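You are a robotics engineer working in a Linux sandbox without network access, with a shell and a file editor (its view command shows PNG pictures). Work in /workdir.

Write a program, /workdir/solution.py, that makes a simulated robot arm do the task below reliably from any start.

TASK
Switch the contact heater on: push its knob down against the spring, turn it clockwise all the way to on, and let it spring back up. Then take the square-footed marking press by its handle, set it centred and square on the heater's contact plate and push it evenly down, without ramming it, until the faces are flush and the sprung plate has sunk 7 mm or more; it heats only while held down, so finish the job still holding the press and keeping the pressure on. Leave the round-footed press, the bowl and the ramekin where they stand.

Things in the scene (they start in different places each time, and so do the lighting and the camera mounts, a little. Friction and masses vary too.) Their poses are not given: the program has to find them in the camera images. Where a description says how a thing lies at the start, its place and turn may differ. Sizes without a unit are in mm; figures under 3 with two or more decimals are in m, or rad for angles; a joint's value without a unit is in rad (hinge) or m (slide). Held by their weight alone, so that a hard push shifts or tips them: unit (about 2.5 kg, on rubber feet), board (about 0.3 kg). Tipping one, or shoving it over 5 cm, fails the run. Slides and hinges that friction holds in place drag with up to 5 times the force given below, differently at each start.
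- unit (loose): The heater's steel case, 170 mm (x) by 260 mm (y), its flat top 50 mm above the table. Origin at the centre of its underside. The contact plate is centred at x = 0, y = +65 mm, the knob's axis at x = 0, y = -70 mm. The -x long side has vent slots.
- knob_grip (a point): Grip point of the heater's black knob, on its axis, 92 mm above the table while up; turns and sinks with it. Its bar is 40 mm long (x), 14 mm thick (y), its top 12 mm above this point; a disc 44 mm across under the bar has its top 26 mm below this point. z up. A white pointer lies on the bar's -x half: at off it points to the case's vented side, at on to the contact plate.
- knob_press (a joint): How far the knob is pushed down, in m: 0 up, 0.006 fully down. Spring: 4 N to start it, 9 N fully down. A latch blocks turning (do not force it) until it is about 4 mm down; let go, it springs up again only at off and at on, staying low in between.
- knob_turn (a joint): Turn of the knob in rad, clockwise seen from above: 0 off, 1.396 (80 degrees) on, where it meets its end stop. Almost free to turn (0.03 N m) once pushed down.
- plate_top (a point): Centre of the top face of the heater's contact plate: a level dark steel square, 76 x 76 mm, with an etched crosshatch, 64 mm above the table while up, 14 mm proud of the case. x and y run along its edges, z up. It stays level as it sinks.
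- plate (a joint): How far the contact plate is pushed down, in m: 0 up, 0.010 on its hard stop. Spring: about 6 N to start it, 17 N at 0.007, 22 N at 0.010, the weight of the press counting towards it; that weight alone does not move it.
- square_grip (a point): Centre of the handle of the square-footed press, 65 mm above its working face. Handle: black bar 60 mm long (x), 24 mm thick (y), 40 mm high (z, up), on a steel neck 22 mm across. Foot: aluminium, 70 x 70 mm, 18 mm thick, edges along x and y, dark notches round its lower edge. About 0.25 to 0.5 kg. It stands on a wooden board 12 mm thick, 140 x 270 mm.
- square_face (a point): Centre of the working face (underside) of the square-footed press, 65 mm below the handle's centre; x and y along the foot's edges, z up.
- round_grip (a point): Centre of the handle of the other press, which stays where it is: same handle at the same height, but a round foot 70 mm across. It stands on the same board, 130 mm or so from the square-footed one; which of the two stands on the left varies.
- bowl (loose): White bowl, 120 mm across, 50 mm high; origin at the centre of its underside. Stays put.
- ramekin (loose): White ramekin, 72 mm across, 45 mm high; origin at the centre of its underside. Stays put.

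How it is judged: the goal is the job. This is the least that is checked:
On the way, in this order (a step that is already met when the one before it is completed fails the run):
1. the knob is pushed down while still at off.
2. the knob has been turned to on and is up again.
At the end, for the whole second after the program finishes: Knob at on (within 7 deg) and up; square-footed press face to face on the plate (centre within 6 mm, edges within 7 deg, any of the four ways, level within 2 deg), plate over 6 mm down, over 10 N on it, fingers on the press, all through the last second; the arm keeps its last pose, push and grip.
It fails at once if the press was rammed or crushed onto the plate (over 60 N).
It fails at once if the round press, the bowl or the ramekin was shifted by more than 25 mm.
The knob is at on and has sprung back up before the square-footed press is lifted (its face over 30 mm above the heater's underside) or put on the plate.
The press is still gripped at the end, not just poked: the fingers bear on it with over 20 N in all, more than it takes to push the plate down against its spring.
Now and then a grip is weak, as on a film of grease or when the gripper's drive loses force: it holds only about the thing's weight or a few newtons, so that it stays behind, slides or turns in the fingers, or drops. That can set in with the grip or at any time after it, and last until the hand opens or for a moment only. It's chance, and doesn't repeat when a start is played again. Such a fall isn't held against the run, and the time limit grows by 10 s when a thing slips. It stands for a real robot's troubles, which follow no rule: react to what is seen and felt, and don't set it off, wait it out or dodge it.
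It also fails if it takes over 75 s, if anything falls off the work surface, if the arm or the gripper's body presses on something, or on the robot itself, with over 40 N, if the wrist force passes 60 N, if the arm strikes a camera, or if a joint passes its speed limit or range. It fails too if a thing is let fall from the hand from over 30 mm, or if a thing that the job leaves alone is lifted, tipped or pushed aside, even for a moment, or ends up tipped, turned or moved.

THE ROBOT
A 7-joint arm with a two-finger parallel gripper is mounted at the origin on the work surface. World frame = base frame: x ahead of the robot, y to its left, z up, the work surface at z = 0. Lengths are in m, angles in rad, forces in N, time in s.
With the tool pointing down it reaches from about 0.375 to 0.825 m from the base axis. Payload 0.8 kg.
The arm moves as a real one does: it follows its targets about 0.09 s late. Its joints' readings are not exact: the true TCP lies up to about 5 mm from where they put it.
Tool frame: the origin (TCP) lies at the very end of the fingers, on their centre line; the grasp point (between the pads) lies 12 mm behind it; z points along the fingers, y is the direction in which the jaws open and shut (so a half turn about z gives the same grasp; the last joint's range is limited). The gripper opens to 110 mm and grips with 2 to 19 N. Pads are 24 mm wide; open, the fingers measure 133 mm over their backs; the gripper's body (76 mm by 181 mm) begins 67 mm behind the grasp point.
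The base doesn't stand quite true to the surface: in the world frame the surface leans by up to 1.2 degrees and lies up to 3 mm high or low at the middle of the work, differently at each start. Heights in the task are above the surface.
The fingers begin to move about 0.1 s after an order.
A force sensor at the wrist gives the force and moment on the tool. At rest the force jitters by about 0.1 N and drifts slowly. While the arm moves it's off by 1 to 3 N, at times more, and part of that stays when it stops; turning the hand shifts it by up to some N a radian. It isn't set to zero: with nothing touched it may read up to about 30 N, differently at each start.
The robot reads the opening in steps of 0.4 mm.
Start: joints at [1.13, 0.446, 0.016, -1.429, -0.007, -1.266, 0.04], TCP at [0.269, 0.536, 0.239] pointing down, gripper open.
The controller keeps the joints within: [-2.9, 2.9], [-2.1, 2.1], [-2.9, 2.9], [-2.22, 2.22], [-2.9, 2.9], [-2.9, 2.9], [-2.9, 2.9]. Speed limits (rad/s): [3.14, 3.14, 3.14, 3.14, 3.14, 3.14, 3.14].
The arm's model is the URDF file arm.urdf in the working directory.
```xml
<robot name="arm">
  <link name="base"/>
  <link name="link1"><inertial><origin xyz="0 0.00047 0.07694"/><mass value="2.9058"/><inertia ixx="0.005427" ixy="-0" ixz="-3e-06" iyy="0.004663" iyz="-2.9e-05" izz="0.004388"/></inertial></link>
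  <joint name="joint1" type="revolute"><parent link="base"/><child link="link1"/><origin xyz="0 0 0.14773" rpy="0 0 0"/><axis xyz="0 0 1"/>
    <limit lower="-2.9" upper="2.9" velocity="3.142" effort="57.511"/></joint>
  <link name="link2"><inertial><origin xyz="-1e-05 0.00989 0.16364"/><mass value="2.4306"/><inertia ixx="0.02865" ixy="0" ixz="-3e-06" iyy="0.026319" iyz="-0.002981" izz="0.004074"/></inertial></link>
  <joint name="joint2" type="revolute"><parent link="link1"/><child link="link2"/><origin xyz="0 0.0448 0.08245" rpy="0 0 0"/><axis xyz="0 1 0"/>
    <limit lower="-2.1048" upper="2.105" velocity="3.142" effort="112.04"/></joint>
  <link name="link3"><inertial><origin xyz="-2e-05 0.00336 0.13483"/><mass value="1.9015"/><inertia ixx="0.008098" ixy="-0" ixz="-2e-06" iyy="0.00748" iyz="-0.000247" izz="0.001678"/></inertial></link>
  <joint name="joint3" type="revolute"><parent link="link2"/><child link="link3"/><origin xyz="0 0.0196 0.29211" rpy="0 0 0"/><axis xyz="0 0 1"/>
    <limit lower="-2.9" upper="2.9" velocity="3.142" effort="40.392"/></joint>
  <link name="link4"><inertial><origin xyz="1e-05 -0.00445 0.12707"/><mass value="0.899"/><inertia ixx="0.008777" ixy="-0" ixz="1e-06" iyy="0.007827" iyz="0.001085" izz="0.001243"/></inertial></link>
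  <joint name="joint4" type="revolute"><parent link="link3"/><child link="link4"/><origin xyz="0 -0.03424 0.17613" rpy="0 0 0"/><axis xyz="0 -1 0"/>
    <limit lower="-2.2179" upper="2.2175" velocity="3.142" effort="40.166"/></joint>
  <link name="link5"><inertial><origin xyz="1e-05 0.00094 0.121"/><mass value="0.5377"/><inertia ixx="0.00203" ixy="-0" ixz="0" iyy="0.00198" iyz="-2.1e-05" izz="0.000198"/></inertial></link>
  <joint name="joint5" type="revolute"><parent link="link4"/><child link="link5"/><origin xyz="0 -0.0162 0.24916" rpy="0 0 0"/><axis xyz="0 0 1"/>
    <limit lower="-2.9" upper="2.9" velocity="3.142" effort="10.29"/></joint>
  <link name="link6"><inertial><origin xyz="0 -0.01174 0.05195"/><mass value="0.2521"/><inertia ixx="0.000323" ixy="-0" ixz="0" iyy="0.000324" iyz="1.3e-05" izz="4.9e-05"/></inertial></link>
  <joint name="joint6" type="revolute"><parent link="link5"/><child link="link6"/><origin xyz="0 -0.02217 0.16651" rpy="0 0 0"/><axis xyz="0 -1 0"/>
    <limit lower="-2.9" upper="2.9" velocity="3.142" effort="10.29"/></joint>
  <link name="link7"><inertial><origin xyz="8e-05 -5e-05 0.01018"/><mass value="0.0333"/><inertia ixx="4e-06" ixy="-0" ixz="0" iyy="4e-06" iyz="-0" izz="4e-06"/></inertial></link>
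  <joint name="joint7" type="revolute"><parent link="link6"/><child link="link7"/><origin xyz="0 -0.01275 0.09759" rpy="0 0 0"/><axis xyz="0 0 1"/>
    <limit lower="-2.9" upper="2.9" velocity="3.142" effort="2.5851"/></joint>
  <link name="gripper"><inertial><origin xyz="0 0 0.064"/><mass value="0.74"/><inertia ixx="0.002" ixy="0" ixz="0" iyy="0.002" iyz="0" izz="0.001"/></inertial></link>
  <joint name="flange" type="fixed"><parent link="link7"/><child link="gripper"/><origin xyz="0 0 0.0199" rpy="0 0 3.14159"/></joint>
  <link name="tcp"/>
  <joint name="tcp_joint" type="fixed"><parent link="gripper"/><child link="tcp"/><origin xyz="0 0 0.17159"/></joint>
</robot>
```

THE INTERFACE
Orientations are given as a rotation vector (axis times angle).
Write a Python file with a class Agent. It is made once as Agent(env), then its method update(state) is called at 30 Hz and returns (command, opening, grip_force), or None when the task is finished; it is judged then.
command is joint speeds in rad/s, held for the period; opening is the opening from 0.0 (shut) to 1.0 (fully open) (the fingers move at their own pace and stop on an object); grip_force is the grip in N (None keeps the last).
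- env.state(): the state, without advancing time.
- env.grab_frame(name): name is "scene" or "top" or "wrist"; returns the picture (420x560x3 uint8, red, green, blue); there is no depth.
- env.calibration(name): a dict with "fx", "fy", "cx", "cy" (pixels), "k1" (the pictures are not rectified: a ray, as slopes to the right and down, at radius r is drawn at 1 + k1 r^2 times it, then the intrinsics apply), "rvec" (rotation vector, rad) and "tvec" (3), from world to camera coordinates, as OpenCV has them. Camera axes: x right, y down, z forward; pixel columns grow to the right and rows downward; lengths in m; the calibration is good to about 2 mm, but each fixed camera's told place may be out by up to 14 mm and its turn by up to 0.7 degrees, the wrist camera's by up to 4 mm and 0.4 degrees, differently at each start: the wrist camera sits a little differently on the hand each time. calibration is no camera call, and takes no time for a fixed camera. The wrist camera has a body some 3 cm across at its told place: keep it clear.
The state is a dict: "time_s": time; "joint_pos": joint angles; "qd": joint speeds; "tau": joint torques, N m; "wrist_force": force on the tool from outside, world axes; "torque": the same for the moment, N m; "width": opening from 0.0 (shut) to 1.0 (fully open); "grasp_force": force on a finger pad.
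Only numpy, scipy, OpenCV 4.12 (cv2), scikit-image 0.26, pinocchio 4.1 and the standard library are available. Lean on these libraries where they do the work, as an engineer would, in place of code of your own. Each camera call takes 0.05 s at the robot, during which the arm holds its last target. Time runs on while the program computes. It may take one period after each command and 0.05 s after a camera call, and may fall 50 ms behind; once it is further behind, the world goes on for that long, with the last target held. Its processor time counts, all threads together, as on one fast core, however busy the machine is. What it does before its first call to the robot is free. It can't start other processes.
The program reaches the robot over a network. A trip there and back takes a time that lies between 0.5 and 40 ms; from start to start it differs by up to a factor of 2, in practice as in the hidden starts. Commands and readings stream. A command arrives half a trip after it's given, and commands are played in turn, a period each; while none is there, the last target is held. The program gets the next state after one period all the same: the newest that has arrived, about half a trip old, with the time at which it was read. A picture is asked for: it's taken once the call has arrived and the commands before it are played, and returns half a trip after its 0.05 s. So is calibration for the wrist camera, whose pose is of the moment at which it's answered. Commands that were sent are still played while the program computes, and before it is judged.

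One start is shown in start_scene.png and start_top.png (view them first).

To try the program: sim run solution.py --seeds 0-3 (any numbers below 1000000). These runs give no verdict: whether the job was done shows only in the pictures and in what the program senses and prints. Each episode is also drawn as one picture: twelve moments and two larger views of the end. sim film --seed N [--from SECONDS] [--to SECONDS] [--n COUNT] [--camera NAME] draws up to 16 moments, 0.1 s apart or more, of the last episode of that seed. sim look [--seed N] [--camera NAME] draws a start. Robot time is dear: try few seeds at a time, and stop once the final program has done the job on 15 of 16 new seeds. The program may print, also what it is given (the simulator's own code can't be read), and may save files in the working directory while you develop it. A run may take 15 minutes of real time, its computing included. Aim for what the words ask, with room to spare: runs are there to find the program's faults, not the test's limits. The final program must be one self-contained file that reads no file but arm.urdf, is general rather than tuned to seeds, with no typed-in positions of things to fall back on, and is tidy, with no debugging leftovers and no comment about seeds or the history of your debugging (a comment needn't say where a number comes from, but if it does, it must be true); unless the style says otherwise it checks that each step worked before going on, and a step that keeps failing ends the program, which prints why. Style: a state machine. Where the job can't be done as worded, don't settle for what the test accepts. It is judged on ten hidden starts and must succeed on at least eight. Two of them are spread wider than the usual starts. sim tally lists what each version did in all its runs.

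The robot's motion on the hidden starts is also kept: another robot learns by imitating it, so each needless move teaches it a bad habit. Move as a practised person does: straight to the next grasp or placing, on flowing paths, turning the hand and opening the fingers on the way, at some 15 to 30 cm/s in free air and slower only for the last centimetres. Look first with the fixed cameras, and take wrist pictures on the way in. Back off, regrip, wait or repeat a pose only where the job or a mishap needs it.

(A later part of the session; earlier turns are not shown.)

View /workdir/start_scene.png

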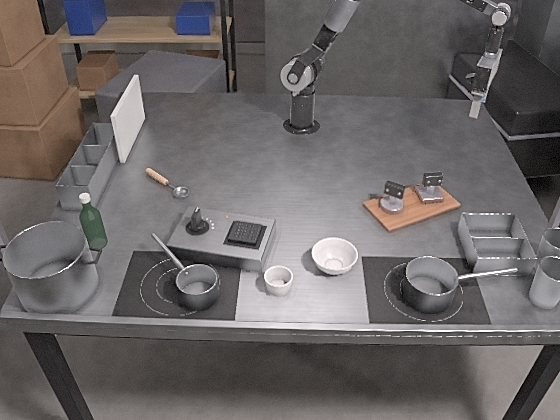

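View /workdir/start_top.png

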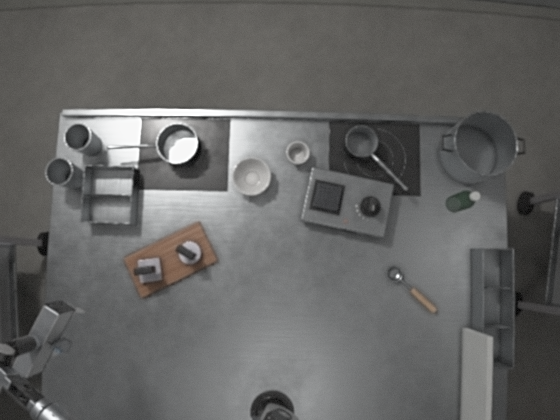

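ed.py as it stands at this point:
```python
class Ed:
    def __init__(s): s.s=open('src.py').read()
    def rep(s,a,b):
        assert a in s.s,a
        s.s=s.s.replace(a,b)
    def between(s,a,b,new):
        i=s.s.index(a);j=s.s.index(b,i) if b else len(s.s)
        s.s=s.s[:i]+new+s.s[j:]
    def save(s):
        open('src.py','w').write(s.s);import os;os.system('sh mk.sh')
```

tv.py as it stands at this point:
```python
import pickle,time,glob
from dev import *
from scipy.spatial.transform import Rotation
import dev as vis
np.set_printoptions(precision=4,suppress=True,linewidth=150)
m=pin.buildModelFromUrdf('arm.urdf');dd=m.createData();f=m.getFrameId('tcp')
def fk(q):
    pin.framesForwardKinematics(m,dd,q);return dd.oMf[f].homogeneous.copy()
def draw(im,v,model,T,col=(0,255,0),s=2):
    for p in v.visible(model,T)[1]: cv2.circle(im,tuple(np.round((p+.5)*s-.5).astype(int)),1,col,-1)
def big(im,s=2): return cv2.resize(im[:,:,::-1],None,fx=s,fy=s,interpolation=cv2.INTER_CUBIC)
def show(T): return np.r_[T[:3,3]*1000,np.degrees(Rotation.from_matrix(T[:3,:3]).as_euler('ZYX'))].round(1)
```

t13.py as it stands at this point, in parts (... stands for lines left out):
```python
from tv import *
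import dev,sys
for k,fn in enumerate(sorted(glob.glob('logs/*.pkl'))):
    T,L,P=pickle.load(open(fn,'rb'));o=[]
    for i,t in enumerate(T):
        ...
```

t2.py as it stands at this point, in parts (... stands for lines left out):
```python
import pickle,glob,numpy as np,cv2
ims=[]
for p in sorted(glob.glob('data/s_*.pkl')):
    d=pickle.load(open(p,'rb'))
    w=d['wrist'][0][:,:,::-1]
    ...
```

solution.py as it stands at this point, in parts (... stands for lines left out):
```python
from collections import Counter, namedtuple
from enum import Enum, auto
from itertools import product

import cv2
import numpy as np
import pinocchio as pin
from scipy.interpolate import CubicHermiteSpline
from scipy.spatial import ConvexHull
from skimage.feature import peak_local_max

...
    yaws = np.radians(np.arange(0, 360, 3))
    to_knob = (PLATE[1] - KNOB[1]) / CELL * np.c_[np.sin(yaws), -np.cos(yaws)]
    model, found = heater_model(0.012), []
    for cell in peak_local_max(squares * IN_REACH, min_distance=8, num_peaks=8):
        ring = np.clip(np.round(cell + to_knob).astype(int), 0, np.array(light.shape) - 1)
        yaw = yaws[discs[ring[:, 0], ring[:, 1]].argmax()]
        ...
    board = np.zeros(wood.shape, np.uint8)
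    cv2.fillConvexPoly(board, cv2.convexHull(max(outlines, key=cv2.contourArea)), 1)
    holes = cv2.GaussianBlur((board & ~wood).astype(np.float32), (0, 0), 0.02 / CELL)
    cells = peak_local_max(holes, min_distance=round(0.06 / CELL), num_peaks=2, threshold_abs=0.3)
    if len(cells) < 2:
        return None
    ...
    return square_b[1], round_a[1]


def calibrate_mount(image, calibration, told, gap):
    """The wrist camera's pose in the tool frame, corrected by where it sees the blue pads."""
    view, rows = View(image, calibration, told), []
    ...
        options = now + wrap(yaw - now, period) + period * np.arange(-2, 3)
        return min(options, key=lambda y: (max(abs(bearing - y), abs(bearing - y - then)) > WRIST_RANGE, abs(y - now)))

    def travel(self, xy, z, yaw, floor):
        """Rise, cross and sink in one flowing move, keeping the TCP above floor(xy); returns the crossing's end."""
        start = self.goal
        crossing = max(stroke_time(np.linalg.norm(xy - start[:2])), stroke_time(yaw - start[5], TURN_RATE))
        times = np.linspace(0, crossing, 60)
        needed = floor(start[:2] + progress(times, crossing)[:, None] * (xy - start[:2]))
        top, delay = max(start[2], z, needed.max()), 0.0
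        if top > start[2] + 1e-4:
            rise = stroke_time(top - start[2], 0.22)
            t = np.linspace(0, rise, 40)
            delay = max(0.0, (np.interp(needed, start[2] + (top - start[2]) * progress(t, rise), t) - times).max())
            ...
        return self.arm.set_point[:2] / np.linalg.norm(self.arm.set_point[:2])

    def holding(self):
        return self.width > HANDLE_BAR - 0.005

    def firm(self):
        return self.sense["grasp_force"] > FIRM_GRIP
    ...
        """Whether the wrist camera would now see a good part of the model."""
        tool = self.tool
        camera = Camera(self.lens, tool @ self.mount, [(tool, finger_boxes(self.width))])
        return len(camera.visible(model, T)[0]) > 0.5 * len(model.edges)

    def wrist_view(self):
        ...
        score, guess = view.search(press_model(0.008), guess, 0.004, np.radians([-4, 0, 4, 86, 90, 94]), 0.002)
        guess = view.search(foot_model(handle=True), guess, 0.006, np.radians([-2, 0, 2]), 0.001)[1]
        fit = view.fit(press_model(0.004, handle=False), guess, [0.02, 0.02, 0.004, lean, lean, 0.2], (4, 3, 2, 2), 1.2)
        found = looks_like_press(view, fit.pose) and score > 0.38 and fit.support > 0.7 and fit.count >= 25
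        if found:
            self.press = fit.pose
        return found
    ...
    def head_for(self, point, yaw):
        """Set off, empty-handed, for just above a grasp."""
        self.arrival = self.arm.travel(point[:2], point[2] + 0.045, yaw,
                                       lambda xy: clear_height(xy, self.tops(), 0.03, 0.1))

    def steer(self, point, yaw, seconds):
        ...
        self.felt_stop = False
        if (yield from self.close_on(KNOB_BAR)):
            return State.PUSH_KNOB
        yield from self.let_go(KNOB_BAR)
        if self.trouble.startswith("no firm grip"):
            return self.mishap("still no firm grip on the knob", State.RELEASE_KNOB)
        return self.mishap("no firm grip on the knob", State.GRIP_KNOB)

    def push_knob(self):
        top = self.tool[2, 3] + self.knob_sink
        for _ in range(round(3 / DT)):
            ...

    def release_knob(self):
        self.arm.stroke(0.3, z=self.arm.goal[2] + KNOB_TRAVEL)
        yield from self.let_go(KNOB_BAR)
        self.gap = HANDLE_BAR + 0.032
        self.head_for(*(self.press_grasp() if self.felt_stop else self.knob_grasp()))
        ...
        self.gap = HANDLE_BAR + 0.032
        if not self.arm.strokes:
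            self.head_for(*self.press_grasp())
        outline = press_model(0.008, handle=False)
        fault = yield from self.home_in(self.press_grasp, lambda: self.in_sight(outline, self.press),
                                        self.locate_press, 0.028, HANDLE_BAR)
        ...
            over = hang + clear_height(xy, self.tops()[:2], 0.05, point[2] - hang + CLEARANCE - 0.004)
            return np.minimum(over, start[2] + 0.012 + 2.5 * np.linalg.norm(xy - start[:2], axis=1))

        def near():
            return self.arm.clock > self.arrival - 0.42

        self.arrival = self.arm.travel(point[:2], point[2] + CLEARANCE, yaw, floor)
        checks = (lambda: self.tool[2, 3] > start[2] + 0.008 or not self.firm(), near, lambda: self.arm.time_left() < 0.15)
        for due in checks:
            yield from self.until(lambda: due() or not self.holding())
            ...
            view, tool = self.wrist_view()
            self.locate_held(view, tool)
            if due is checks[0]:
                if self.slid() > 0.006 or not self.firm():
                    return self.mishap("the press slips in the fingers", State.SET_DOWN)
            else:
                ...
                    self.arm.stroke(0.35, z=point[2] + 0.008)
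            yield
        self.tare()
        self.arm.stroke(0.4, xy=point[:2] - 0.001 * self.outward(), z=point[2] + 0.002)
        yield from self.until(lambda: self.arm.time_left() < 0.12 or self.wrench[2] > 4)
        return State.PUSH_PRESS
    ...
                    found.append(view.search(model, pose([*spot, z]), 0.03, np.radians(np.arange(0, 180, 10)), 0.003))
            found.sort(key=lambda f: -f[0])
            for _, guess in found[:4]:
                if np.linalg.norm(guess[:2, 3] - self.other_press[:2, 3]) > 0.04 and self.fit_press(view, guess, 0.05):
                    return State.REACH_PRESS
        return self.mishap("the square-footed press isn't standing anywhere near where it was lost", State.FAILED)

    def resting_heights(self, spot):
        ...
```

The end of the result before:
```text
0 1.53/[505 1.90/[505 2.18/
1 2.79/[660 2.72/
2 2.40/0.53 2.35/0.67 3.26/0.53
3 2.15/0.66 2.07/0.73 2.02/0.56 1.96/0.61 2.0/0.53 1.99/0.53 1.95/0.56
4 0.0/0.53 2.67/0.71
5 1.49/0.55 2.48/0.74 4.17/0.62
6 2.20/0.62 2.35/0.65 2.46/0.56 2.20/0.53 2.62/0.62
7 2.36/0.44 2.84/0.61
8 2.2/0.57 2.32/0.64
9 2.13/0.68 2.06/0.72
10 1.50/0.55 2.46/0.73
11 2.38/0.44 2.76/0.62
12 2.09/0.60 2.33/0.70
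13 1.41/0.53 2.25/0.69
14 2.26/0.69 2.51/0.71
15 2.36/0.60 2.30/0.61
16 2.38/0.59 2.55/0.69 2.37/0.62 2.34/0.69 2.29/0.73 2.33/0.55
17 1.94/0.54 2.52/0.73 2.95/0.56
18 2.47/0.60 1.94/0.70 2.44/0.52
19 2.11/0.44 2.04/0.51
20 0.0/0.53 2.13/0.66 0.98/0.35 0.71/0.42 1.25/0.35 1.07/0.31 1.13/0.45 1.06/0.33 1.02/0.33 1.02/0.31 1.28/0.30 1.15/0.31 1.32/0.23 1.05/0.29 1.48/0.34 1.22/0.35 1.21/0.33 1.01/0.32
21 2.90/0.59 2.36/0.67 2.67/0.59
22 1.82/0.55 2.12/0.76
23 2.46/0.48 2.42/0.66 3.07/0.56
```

```bash
cd /workdir; python - <<'E'
from ed import Ed
e=Ed()
e.rep("""        found = looks_like_press(view, fit.pose) and score > 0.38 and fit.support > 0.7 and fit.count >= 25
""","""        found = score > 0.38 and fit.support > 0.7 and fit.count >= 25
        if found and np.linalg.norm(fit.pose[:2, 3] - apply(self.heater, PLATE)[:2]) < 0.08:
            found = looks_like_press(view, fit.pose)
""")
e.rep("outline = press_model(0.008, handle=False)","outline = press_model(0.008)")
e.rep("> 0.5 * len(model.edges)","> 0.55 * len(model.edges)")
e.between("    cells = peak_local_max(holes","def calibrate_mount",'''    cells = peak_local_max(holes, min_distance=round(0.06 / CELL), num_peaks=3, threshold_abs=0.3)
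    turns = np.radians(np.arange(0, 180, 10))
    squares, rounds = ([view.search(press_model(0.008, square, COOL), pose([*GRID[tuple(cell)], BOARD_TOP]),
                                    0.018, turns, 0.002) for cell in cells] for square in (True, False))
    trace("coarse press", [f[0] for f in squares], [f[0] for f in rounds])
    pairs = [(squares[i][0] + rounds[j][0], squares[i][1], rounds[j][1]) for i, j in permutations(range(len(cells)), 2)]
    score, *presses = max(pairs, key=lambda pair: pair[0], default=(0,))
    return presses if score > 0.9 else None


''')
e.rep("import product","import permutations, product")
e.rep("""        return self.width > HANDLE_BAR - 0.005
""","""        return abs(self.width - HANDLE_BAR) < 0.005
""")
e.between("        yield from self.let_go(KNOB_BAR)\n        if self.trouble","    def push_knob","""        if abs(self.width - KNOB_BAR) > 0.004:
            return self.mishap("the fingers missed the knob's bar", State.RELEASE_KNOB)
        yield from self.let_go(KNOB_BAR)
        return self.mishap("no firm grip on the knob", State.GRIP_KNOB)

""")
e.rep("""                if np.linalg.norm(guess[:2, 3] - self.other_press[:2, 3]) > 0.04 and self.fit_press(view, guess, 0.05):
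""","""                if self.fit_press(view, guess, 0.05):
                    if np.linalg.norm(self.press[:2, 3] - self.other_press[:2, 3]) < 0.04:
                        self.other_press[:2, 3] = centre  # the two were mixed up
""")
e.rep("start[2] + 0.008 or","start[2] + 0.014 or")
e.rep("if self.slid() > 0.006 or not self.firm():","if abs(self.held[2, 3] - hang) > 0.0045 or not self.firm():")
e.rep('''"the square-footed press isn't standing anywhere near where it was lost"''','''"no upright square-footed press near where it was lost; it may have toppled"''')
e.save()
E
cat > plot.py <<'E'
import pickle,glob,sys,numpy as np,cv2
F=sorted(glob.glob('logs/*.pkl'));out=[]
for k in map(int,sys.argv[1:]):
    T,L,P=pickle.load(open(F[k],'rb'));t=np.array([l['time_s'] for l in L]);X=np.array([l['tool'][:3,3] for l in L])
    v=np.linalg.norm(np.diff(X,axis=0),axis=1)/np.maximum(np.diff(t),1e-3);im=np.full((330,1700,3),255,np.uint8)
    for y in (0,.1,.2,.3): cv2.line(im,(0,int(320-y*800)),(1700,int(320-y*800)),(200,)*3)
    for tt,y,c in((t[1:],v,(255,0,0)),(t,X[:,2],(0,150,0)),(t,np.array([l['width']*.11 for l in L]),(0,0,255))): cv2.polylines(im,[np.c_[tt*100,320-y*800].astype(np.int32)],False,c,1,16)
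    for i,x in enumerate([x for x in T if x[1][0]!=' ']): cv2.putText(im,'|'+x[1],(int(x[0]*100),15+15*(i%3)),0,.45,(0,0,0))
    out.append(im)
cv2.imwrite('m.png',np.vstack(out))
E
python plot.py 8 9 14 15
cat > t14.py <<'E'
from tv import *
import dev
for p in sorted(glob.glob('data/s_*.pkl')):
    d=pickle.load(open(p,'rb'));o=[]
    for c in('top','scene'):
        v=View(*d[c],camera_pose(d[c][1]));H=find_heater(v);P=find_presses(v)
        o+=[None if H is None else show(H)[[0,1,3]],None if P is None else show(P[0])[[0,1,3]]]
    print(*o,dev._T[-2][2],dev._T[-1][2])
E
python t14.py
```

View /workdir/m.png

```bash
cd /workdir; mkdir -p looks; time (for s in $(seq 500 559); do f=$(sim look --seed $s --camera top | awk '{print $2}'); cp $f looks/$s.png; done); cat > t15.py <<'E'
from tv import *
import dev
k=pickle.load(open(sorted(glob.glob('data/s_*.pkl'))[4],'rb'))['top'][1];out=[]
for f in sorted(glob.glob('looks/*.png')):
    im=cv2.imread(f)[:,:,::-1].copy();v=View(im,k,camera_pose(k));H=find_heater(v);a=dev._T[-1][2];P=find_presses(v)
    print(f[6:9],None if H is None else show(H)[[0,1,3]],None if P is None else show(P[0])[[0,1,3]],a,dev._T[-1][2])
    if P:
        b=big(im,2);draw(b,v,press_model(.016),P[0]);c=(v.project((P[0][:3,3]+P[1][:3,3])/2)*2).astype(int);out.append(b[c[1]-70:c[1]+70,c[0]-95:c[0]+95])
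out+=[out[0]*0]*(-len(out)%10)
cv2.imwrite('m2.png',np.vstack([np.hstack(out[i:i+10]) for i in range(0,len(out),10)]))
E
python t15.py
```

View /workdir/m2.png

```text
[473.  223.8 -17.1] [ 666. -146.    0.] [422.7 232.5 -17.1] [ 636. -144.    0.] [0.64 0.35 0.33] [0.6641 0.5129] [0.5805 0.6137]
[ 584.  -167.6   15.4] [498. 196.  90.] None [530. 176. 100.] [0.46 0.45 0.43] [0.6514 0.5268] [0.6276 0.695 ]
[459.2 194.5 -14.3] [ 484. -168.   70.] [442.7 202.1 -13.4] [ 490. -158.   70.] [0.65 0.39 0.35] [0.6541 0.5269] [0.6119 0.704 ]
[ 490.8 -305.8    2.9] [524.  64. 170.] [ 504.2 -295.4    2.7] [544.  68. 170.] [0.61 0.45 0.36] [0.6064 0.5343] [0.597  0.6972]
[565.4 251.9 -15.3] [530. -64. 160.] [544.8 252.9 -14.4] [510. -70. 160.] [0.69 0.42 0.39] [0.5204 0.5131] [0.4439 0.6404]
[ 459.6 -104.5   -8.4] [456. 136. 150.] [ 454.7 -119.1   -6.3] [454. 124. 150.] [0.65 0.41 0.38] [0.5271 0.4803] [0.5332 0.5817]
[ 499.1 -282.7   -9.3] [436. 102.  80.] [ 480.6 -268.5   -9.2] [418. 120.  90.] [0.64 0.36 0.31] [0.5761 0.5053] [0.5292 0.5701]
[ 460.9 -290.4   16.6] [630. 156. 100.] [ 469.8 -288.2   17.6] [640. 158. 100.] [0.73 0.46 0.45] [0.6002 0.4708] [0.5323 0.663 ]
[ 490.4 -249.     9.1] [466. 204.  20.] [ 473.8 -246.8    9.5] [452. 204.  20.] [0.7  0.44 0.39] [0.6249 0.5667] [0.6353 0.7076]
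[420.7 203.9   9.6] [ 600. -176.  170.] [450.3 203.9   8.9] [ 630. -172.  170.] [0.6  0.38 0.34] [0.6393 0.5276] [0.5949 0.6733]
[472.6 300.7 -16.2] [430. -40.  10.] [483.4 287.2 -16.2] [442. -54.  10.] [0.7  0.42 0.4 ] [0.7305 0.5964] [0.6899 0.7525]
[533.4 206.4 -12.5] [518. -96.  10.] None [530. -84.  10.] [0.4  0.37 0.35] [0.627 0.555] [0.5981 0.6703]
[ 467.9 -291.8  -11.5] [414. 220. 120.] [ 483.7 -298.2  -12.3] [448. 206. 120.] [0.62 0.4  0.35] [0.6318 0.5883] [0.6259 0.7302]
[ 546.7 -175.7   -8.4] [518.  78. 140.] [ 535.  -179.7   -8.3] [516.  72. 140.] [0.67 0.44 0.4 ] [0.6293 0.6087] [0.6174 0.7214]
[523.5 214.8 -15.6] [ 492. -282.  140.] [526.8 214.3 -15. ] [ 516. -278.  140.] [0.69 0.43 0.35] [0.615 0.507] [0.6135 0.6384]
[ 570.  -121.    12.9] [630. 114. 110.] [ 572.2 -124.9   12.9] [640. 108. 110.] [0.63 0.35 0.28] [0.591  0.5486] [0.5606 0.6476]
```

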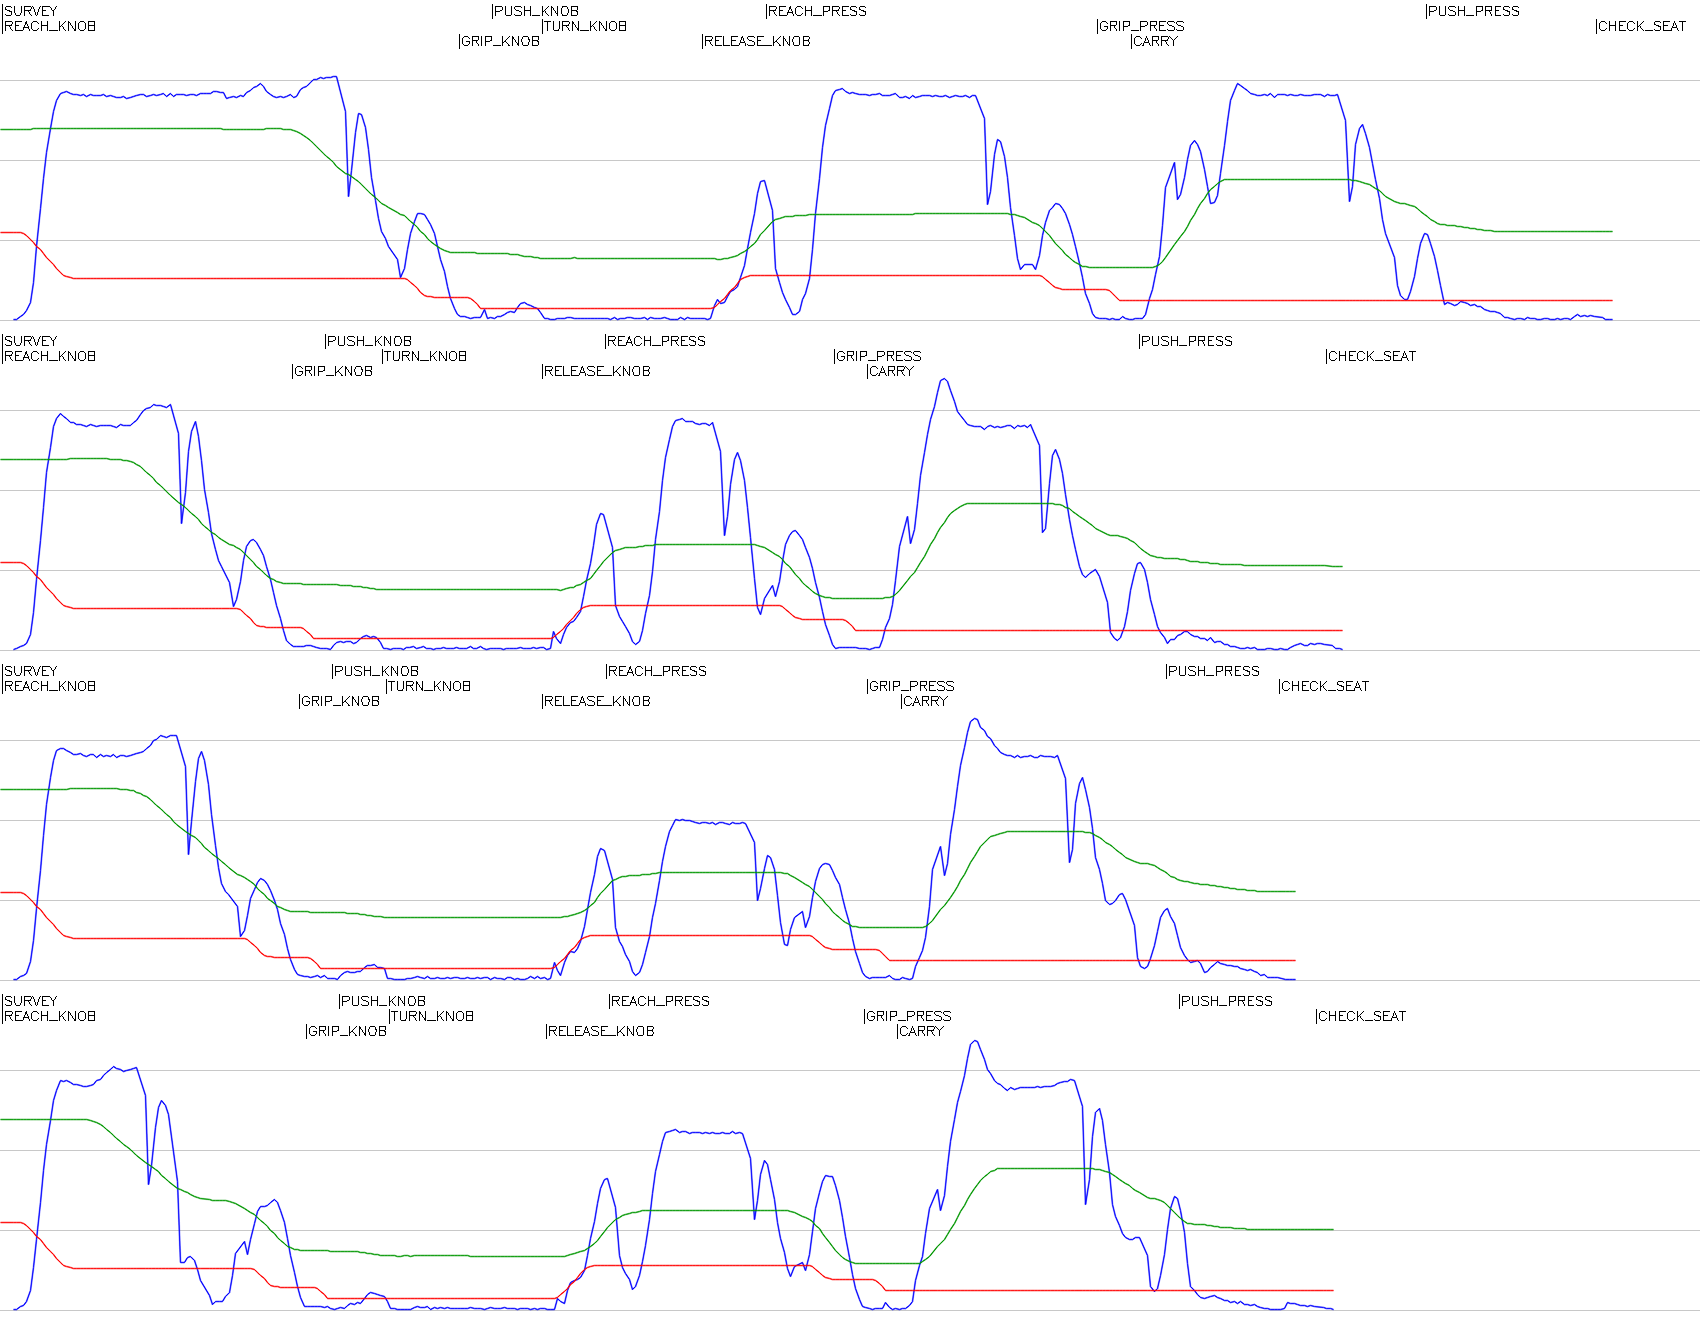

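```text
500 [ 471.9 -280.5   -3.5] [490. 362.  50.] [0.65 0.31 0.29] [0.6383 0.6007] [0.5698 0.6748]
501 [573.6 241.3   1.3] [ 576. -208.    0.] [0.71 0.38 0.36] [0.6904 0.5869] [0.6116 0.6854]
502 [ 584.2 -109.3   -1.7] [528. 294.  90.] [0.69 0.4  0.32] [0.7077 0.6324] [0.6292 0.7152]
503 [ 638.2 -238.8    1.9] [518. 302. 120.] [0.74 0.44 0.39] [0.6937 0.6254] [0.6165 0.7192]
504 [ 478.2 -221.     7. ] [540. 228. 170.] [0.71 0.34 0.31] [0.6852 0.5972] [0.6387 0.6851]
505 [ 449.7 -172.2   17.8] [582. 150.  90.] [0.68 0.39 0.34] [0.7129 0.6184] [0.6214 0.7008]
506 [431.1 248.9  -5. ] [ 488. -148.   10.] [0.69 0.36 0.34] [0.6865 0.6144] [0.5911 0.7117]
507 [446.6 252.1   0.6] [ 450. -304.   30.] [0.7  0.35 0.34] [0.7121 0.6141] [0.6322 0.7268]
508 [408.1 -95.2 -11.9] [490. 346. 170.] [0.68 0.41 0.36] [0.5944 0.5582] [0.578  0.6373]
509 [560.6 222.5 -13.7] [ 556. -236.  160.] [0.71 0.36 0.36] [0.694  0.6273] [0.6045 0.698 ]
510 None [ 526. -190.  100.] [0.3  0.29 0.28] [0.6716 0.6079] [0.5982 0.6706]
511 [611.5 154.7  15.2] [ 424. -142.  110.] [0.7  0.33 0.32] [0.708 0.613] [0.6445 0.7101]
512 [530.2 275.2  -9.7] [514. -66.  80.] [0.69 0.33 0.31] [0.6723 0.5979] [0.5944 0.6893]
513 [ 506.6 -160.4   -2.1] [576. 212. 140.] [0.68 0.35 0.32] [0.6115 0.604 ] [0.5587 0.6733]
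514 [607.2 257.6  -2.3] [ 516. -156.   40.] [0.69 0.39 0.32] [0.656  0.5992] [0.5699 0.6553]
515 [ 505.3 -243.3   15.7] [524. 368. 150.] [0.69 0.37 0.36] [0.6868 0.6455] [0.6598 0.7342]
516 [572.5 -95.9   0.2] [334. 352. 110.] [0.69 0.37 0.34] [0.6902 0.6165] [0.6093 0.7221]
517 [ 632.9 -203.6  -12.8] [456.  62.  50.] [0.74 0.4  0.37] [0.695  0.6344] [0.608  0.7054]
518 [475.8 135.    7.5] [ 602. -230.  110.] [0.68 0.37 0.36] [0.7125 0.6147] [0.6382 0.7089]
519 [ 555.6 -273.7   11.5] [418.  18. 150.] [0.63 0.3  0.29] [0.675  0.5936] [0.602  0.6867]
520 [631.7 285.3  -6. ] [ 538. -170.   30.] [0.73 0.4  0.34] [0.6486 0.5788] [0.5833 0.6664]
521 [ 533.7 -184.4  -13.8] [532. 258. 170.] [0.62 0.33 0.29] [0.6577 0.5866] [0.5959 0.6728]
522 [ 478.9 -104.4   -9.1] [578. 298.  10.] [0.69 0.3  0.29] [0.6986 0.6022] [0.6391 0.6956]
523 [ 525.1 -297.     5.6] [396. 274.  80.] [0.65 0.31 0.28] [0.6418 0.5188] [0.5682 0.582 ]
524 [ 491.8 -191.    -7.1] [470. 194. 170.] [0.69 0.38 0.37] [0.6637 0.61  ] [0.6115 0.6904]
525 [558.5 -85.2 -13.4] [606. 356. 110.] [0.68 0.33 0.32] [0.7115 0.633 ] [0.6538 0.7175]
526 [439.5 130.7  12.3] [ 626. -218.  150.] [0.68 0.31 0.29] [0.6735 0.5871] [0.5958 0.6651]
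527 [ 515.8 -105.3    1.8] [488. 160.  90.] [0.65 0.32 0.32] [0.7026 0.5651] [0.6043 0.659 ]
528 [486.5 240.  -10.6] [ 576. -284.   40.] [0.68 0.37 0.35] [0.6764 0.6062] [0.6169 0.7094]
529 [483.9 180.9  -8.4] [ 476. -114.  100.] [0.68 0.39 0.37] [0.7097 0.6052] [0.6214 0.7131]
530 [ 433.4 -125.3    1.5] [438. 272. 170.] [0.64 0.33 0.3 ] [0.568  0.5855] [0.5359 0.6724]
531 [612.4 169.5  11.3] [ 434. -244.   90.] [0.75 0.36 0.34] [0.7251 0.6237] [0.6452 0.729 ]
532 [554.1 147.8  15.1] [ 408. -242.    0.] [0.67 0.33 0.31] [0.6472 0.5867] [0.5697 0.6627]
533 [466.3 285.9  -7.2] [478. -24. 120.] [0.66 0.33 0.31] [0.6113 0.5534] [0.54   0.6405]
534 [429.2 353.7  17.9] [ 500. -300.   70.] [0.7  0.38 0.37] [0.6867 0.6432] [0.6241 0.7286]
535 [604.6 105.2   5.2] [ 568. -304.  160.] [0.67 0.29 0.29] [0.6953 0.6135] [0.6299 0.7043]
536 [ 437.2 -198.3   12.6] [566. 112.  40.] [0.69 0.38 0.35] [0.7105 0.6156] [0.6216 0.6981]
537 [586.3 214.    1.8] [ 444. -208.   10.] [0.7  0.4  0.32] [0.6694 0.5732] [0.5879 0.6545]
538 [416.5 359.6 -16.2] [508. -16.  10.] [0.67 0.32 0.29] [0.6513 0.5712] [0.5744 0.6535]
539 [ 581.6 -116.    -8.2] [384. 266.  50.] [0.65 0.42 0.37] [0.7225 0.5861] [0.662  0.6862]
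540 [ 588.  -316.9   17.3] [584. 208. 110.] [0.71 0.4  0.37] [0.6999 0.6172] [0.6474 0.6997]
541 [ 546.  -184.2   10. ] [540. 280.  10.] [0.71 0.38 0.32] [0.6898 0.6299] [0.6439 0.709 ]
542 [526.2 180.9 -15.4] [ 476. -114.   90.] [0.71 0.35 0.33] [0.7093 0.622 ] [0.6267 0.7297]
543 [511.6 166.9  14.6] [ 382. -226.  150.] [0.71 0.33 0.32] [0.6904 0.6191] [0.6268 0.7176]
544 [541.9 238.8  -3. ] [ 574. -348.   70.] [0.66 0.36 0.29] [0.6846 0.5907] [0.6257 0.6926]
545 [440.5 218.4  15.4] [ 464. -264.  140.] [0.69 0.33 0.33] [0.6979 0.6215] [0.6064 0.7068]
546 [495.4 219.8   2.3] [624. -92.  40.] [0.66 0.35 0.31] [0.7173 0.584 ] [0.6279 0.6802]
547 [ 579.9 -323.5   -1.6] [460. 246.  80.] [0.69 0.38 0.37] [0.7015 0.6263] [0.6206 0.719 ]
548 [ 474.4 -219.7    0.2] [564. 172. 130.] [0.69 0.33 0.32] [0.6815 0.5768] [0.6157 0.6607]
549 [404.6 164.6  -6.3] [ 484. -326.  120.] [0.69 0.36 0.34] [0.6909 0.6146] [0.6172 0.6978]
550 [400.7 315.2   8. ] [ 526. -132.  160.] [0.67 0.34 0.31] [0.6794 0.5795] [0.6037 0.6696]
551 [ 581.  -123.9  -10. ] [574. 168. 150.] [0.68 0.39 0.34] [0.66  0.573] [0.6028 0.6801]
552 [ 583.8 -244.4    6.8] [616. 176.  90.] [0.7  0.34 0.32] [0.7202 0.6472] [0.6253 0.7201]
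553 [452.3 -84.3   9.6] [662. 110. 100.] [0.64 0.34 0.33] [0.6576 0.5956] [0.5783 0.674 ]
554 [ 617.6 -254.7   12.7] [502. 194. 110.] [0.72 0.34 0.32] [0.6697 0.6196] [0.5836 0.6895]
555 [ 355.3 -289.     6.4] [476. 178.  20.] [0.68 0.32 0.32] [0.6983 0.6239] [0.603  0.6989]
556 [ 508.1 -223.9  -10.4] [558. 178. 170.] [0.69 0.31 0.3 ] [0.6516 0.5806] [0.5765 0.6504]
557 [526.8 250.4   9.5] [ 626. -164.   20.] [0.68 0.32 0.3 ] [0.6879 0.6432] [0.5881 0.7289]
558 [539.1 215.  -13.3] [ 502. -134.  170.] [0.7  0.38 0.33] [0.7002 0.6095] [0.6132 0.6996]
559 [ 432.7 -250.     3. ] [556. 164.  10.] [0.66 0.33 0.33] [0.683  0.5802] [0.6101 0.6595]

real	6m15.919s
user	0m5.023s
sys	0m2.431s
```

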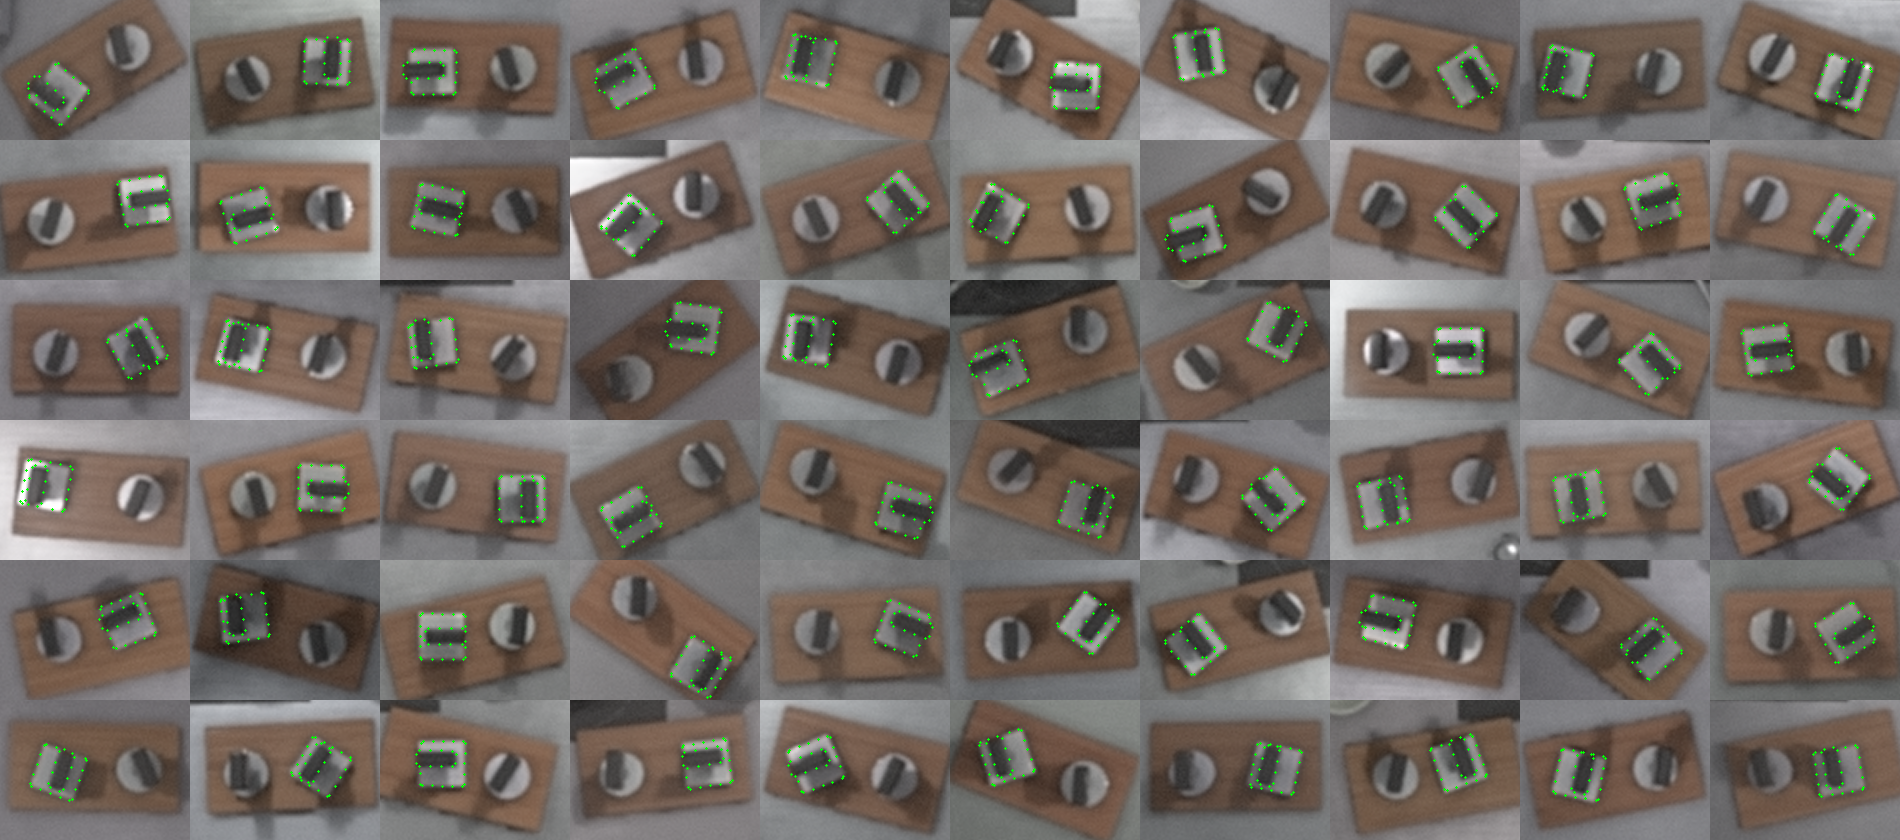

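View /workdir/looks/510.png

```bash
cd /workdir; python - <<'E'
from ed import Ed
e=Ed()
e.between("    for cell in peak_local_max(squares","    trace('coarse heater'","""    for cell in peak_local_max(squares * IN_REACH, min_distance=8, num_peaks=12):
        ring = np.clip(np.round(cell + to_knob).astype(int), 0, np.array(light.shape) - 1)
        dark = discs[ring[:, 0], ring[:, 1]]
        peaks = np.flatnonzero(dark == maximum_filter1d(dark, 15, mode="wrap"))
        for yaw in yaws[peaks[np.argsort(-dark[peaks])[:3]]]:
            guess = pose([*GRID[tuple(cell)], 0], yaw) @ pose([0, -PLATE[1], 0])
            found.append(view.search(model, guess, 0.018, np.radians([-5, 0, 5]), 0.003))
""")
e.rep("from scipy.spatial import ConvexHull","from scipy.ndimage import maximum_filter1d\nfrom scipy.spatial import ConvexHull")
e.rep("""        needed = floor(start[:2] + progress(times, crossing)[:, None] * (xy - start[:2]))
        top, delay = max(start[2], z, needed.max()), 0.0
""","""        way = progress(times, crossing)[:, None] * (xy - start[:2])
        needed = np.where(np.linalg.norm(way, axis=1) < slack, min(start[2], z), floor(start[:2] + way))
        top, delay = max(start[2], z, needed.max() + 0.008), 0.0
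""")
e.rep("def travel(self, xy, z, yaw, floor):","def travel(self, xy, z, yaw, floor, slack=0.0):")
e.rep('''"""Rise, cross and sink in one flowing move, keeping the TCP above floor(xy); returns the crossing's end."""''','''"""Rise, cross and sink in one flowing move; returns the time at which the crossing ends.

        Once it is further than slack from where it started, the TCP stays above floor(xy).
        """''')
e.rep("stroke_time(top - start[2], 0.22)","stroke_time(top - start[2], 0.18)")
e.rep("clear_height(xy, self.tops(), 0.03, 0.1))","clear_height(xy, self.tops(), 0.03, 0.1) - 0.006, slack=0.006)")
e.rep("""        checks = (lambda: self.tool[2, 3] > start[2] + 0.014 or not self.firm(), near, lambda: self.arm.time_left() < 0.15)
""","""        checks = (lambda: self.tool[2, 3] > start[2] + 0.014 or not self.firm(),
                  lambda: self.arm.clock > self.arrival - 0.42,
                  lambda: self.arm.clock > self.arrival - 0.05 and self.arm.time_left() < 0.3)
""")
e.between("        def near():","        self.arrival = self.arm.travel(point[:2], point[2] + CLEARANCE","")
e.rep("self.arm.stroke(0.4, xy=point[:2] - 0.001","self.arm.stroke(0.45, xy=point[:2] - 0.001")
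e.save()
E
python t15.py | awk '{print $1,$2,$3,$4,$5,$6,$7,$8,$9,$10,$11,$12,$13}' | grep -n 'None\|^510'; python t15.py | grep -o '\] \[0\.[0-9 .]*\] \[' | sort | sed -n '1,3p'; python t14.py | cut -c1-130
```

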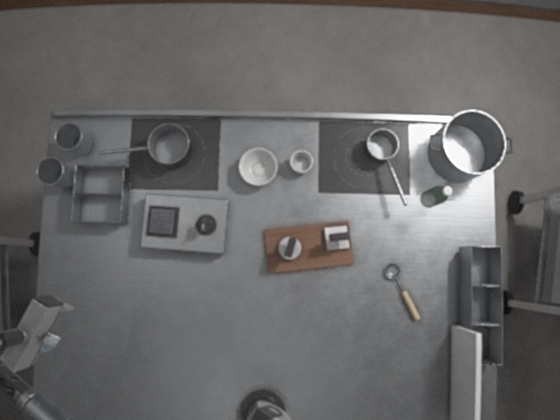

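```text
11:510 None [ 526. -190. 100.] [0.34 0.32 0.32] [0.6716 0.6079] [0.5982 0.6706]
] [0.34 0.32 0.32] [
] [0.62 0.41 0.34] [
] [0.63 0.43 0.33] [
[473.  223.8 -17.1] [ 666. -146.    0.] [422.7 232.5 -17. ] [ 636. -144.    0.] [0.64 0.46 0.39] [0.6641 0.5129] [0.5805 0.6137]
[ 584.  -167.6   15.3] [498. 196.  90.] [ 611.9 -186.8   16. ] [530. 176. 100.] [0.74 0.46 0.46] [0.6514 0.5268] [0.6276 0.695 ]
[459.2 194.5 -14.3] [ 484. -168.   70.] [442.7 202.1 -13.4] [ 490. -158.   70.] [0.65 0.47 0.4 ] [0.6541 0.5269] [0.6119 0.704 ]
[ 490.8 -305.8    2.9] [524.  64. 170.] [ 504.2 -295.5    2.8] [544.  68. 170.] [0.59 0.44 0.41] [0.6064 0.5343] [0.597  0.6972]
[565.4 251.9 -15.4] [530. -64. 160.] [544.8 252.9 -14.4] [510. -70. 160.] [0.71 0.44 0.44] [0.5204 0.5131] [0.4439 0.6404]
[ 460.  -104.6   -8. ] [456. 136. 150.] [ 454.7 -119.1   -6.3] [454. 124. 150.] [0.65 0.5  0.46] [0.5271 0.4803] [0.5332 0.5817]
[ 499.1 -282.7   -9.3] [436. 102.  80.] [ 480.7 -268.5   -9.2] [418. 120.  90.] [0.62 0.45 0.36] [0.5761 0.5053] [0.5292 0.5701]
[ 460.9 -290.4   16.6] [630. 156. 100.] [ 469.7 -288.2   17.3] [640. 158. 100.] [0.73 0.47 0.46] [0.6002 0.4708] [0.5323 0.663 ]
[ 490.4 -249.     9.1] [466. 204.  20.] [ 473.8 -246.8    9.5] [452. 204.  20.] [0.68 0.52 0.49] [0.6249 0.5667] [0.6353 0.7076]
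[420.8 203.9   9.7] [ 600. -176.  170.] [450.3 203.6   8.6] [ 630. -172.  170.] [0.6  0.46 0.41] [0.6393 0.5276] [0.5949 0.6733]
[472.6 300.7 -16.2] [430. -40.  10.] [483.4 287.2 -16.2] [442. -54.  10.] [0.7  0.53 0.47] [0.7305 0.5964] [0.6899 0.7525]
[533.3 206.4 -12.5] [518. -96.  10.] [535.6 218.6 -11.3] [530. -84.  10.] [0.71 0.4  0.39] [0.627 0.555] [0.5981 0.6703]
[ 467.9 -291.8  -11.5] [414. 220. 120.] [ 483.6 -298.2  -12.4] [448. 206. 120.] [0.61 0.4  0.39] [0.6318 0.5883] [0.6259 0.7302]
[ 546.7 -175.7   -8.4] [518.  78. 140.] [ 535.  -179.7   -8.2] [516.  72. 140.] [0.66 0.55 0.46] [0.6293 0.6087] [0.6174 0.7214]
[523.5 214.8 -15.6] [ 492. -282.  140.] [526.6 214.4 -14.9] [ 516. -278.  140.] [0.68 0.43 0.43] [0.615 0.507] [0.6135 0.6384]
[ 570.  -121.    12.9] [630. 114. 110.] [ 572.2 -124.9   12.9] [640. 108. 110.] [0.63 0.46 0.39] [0.591  0.5486] [0.5606 0.6476]
```

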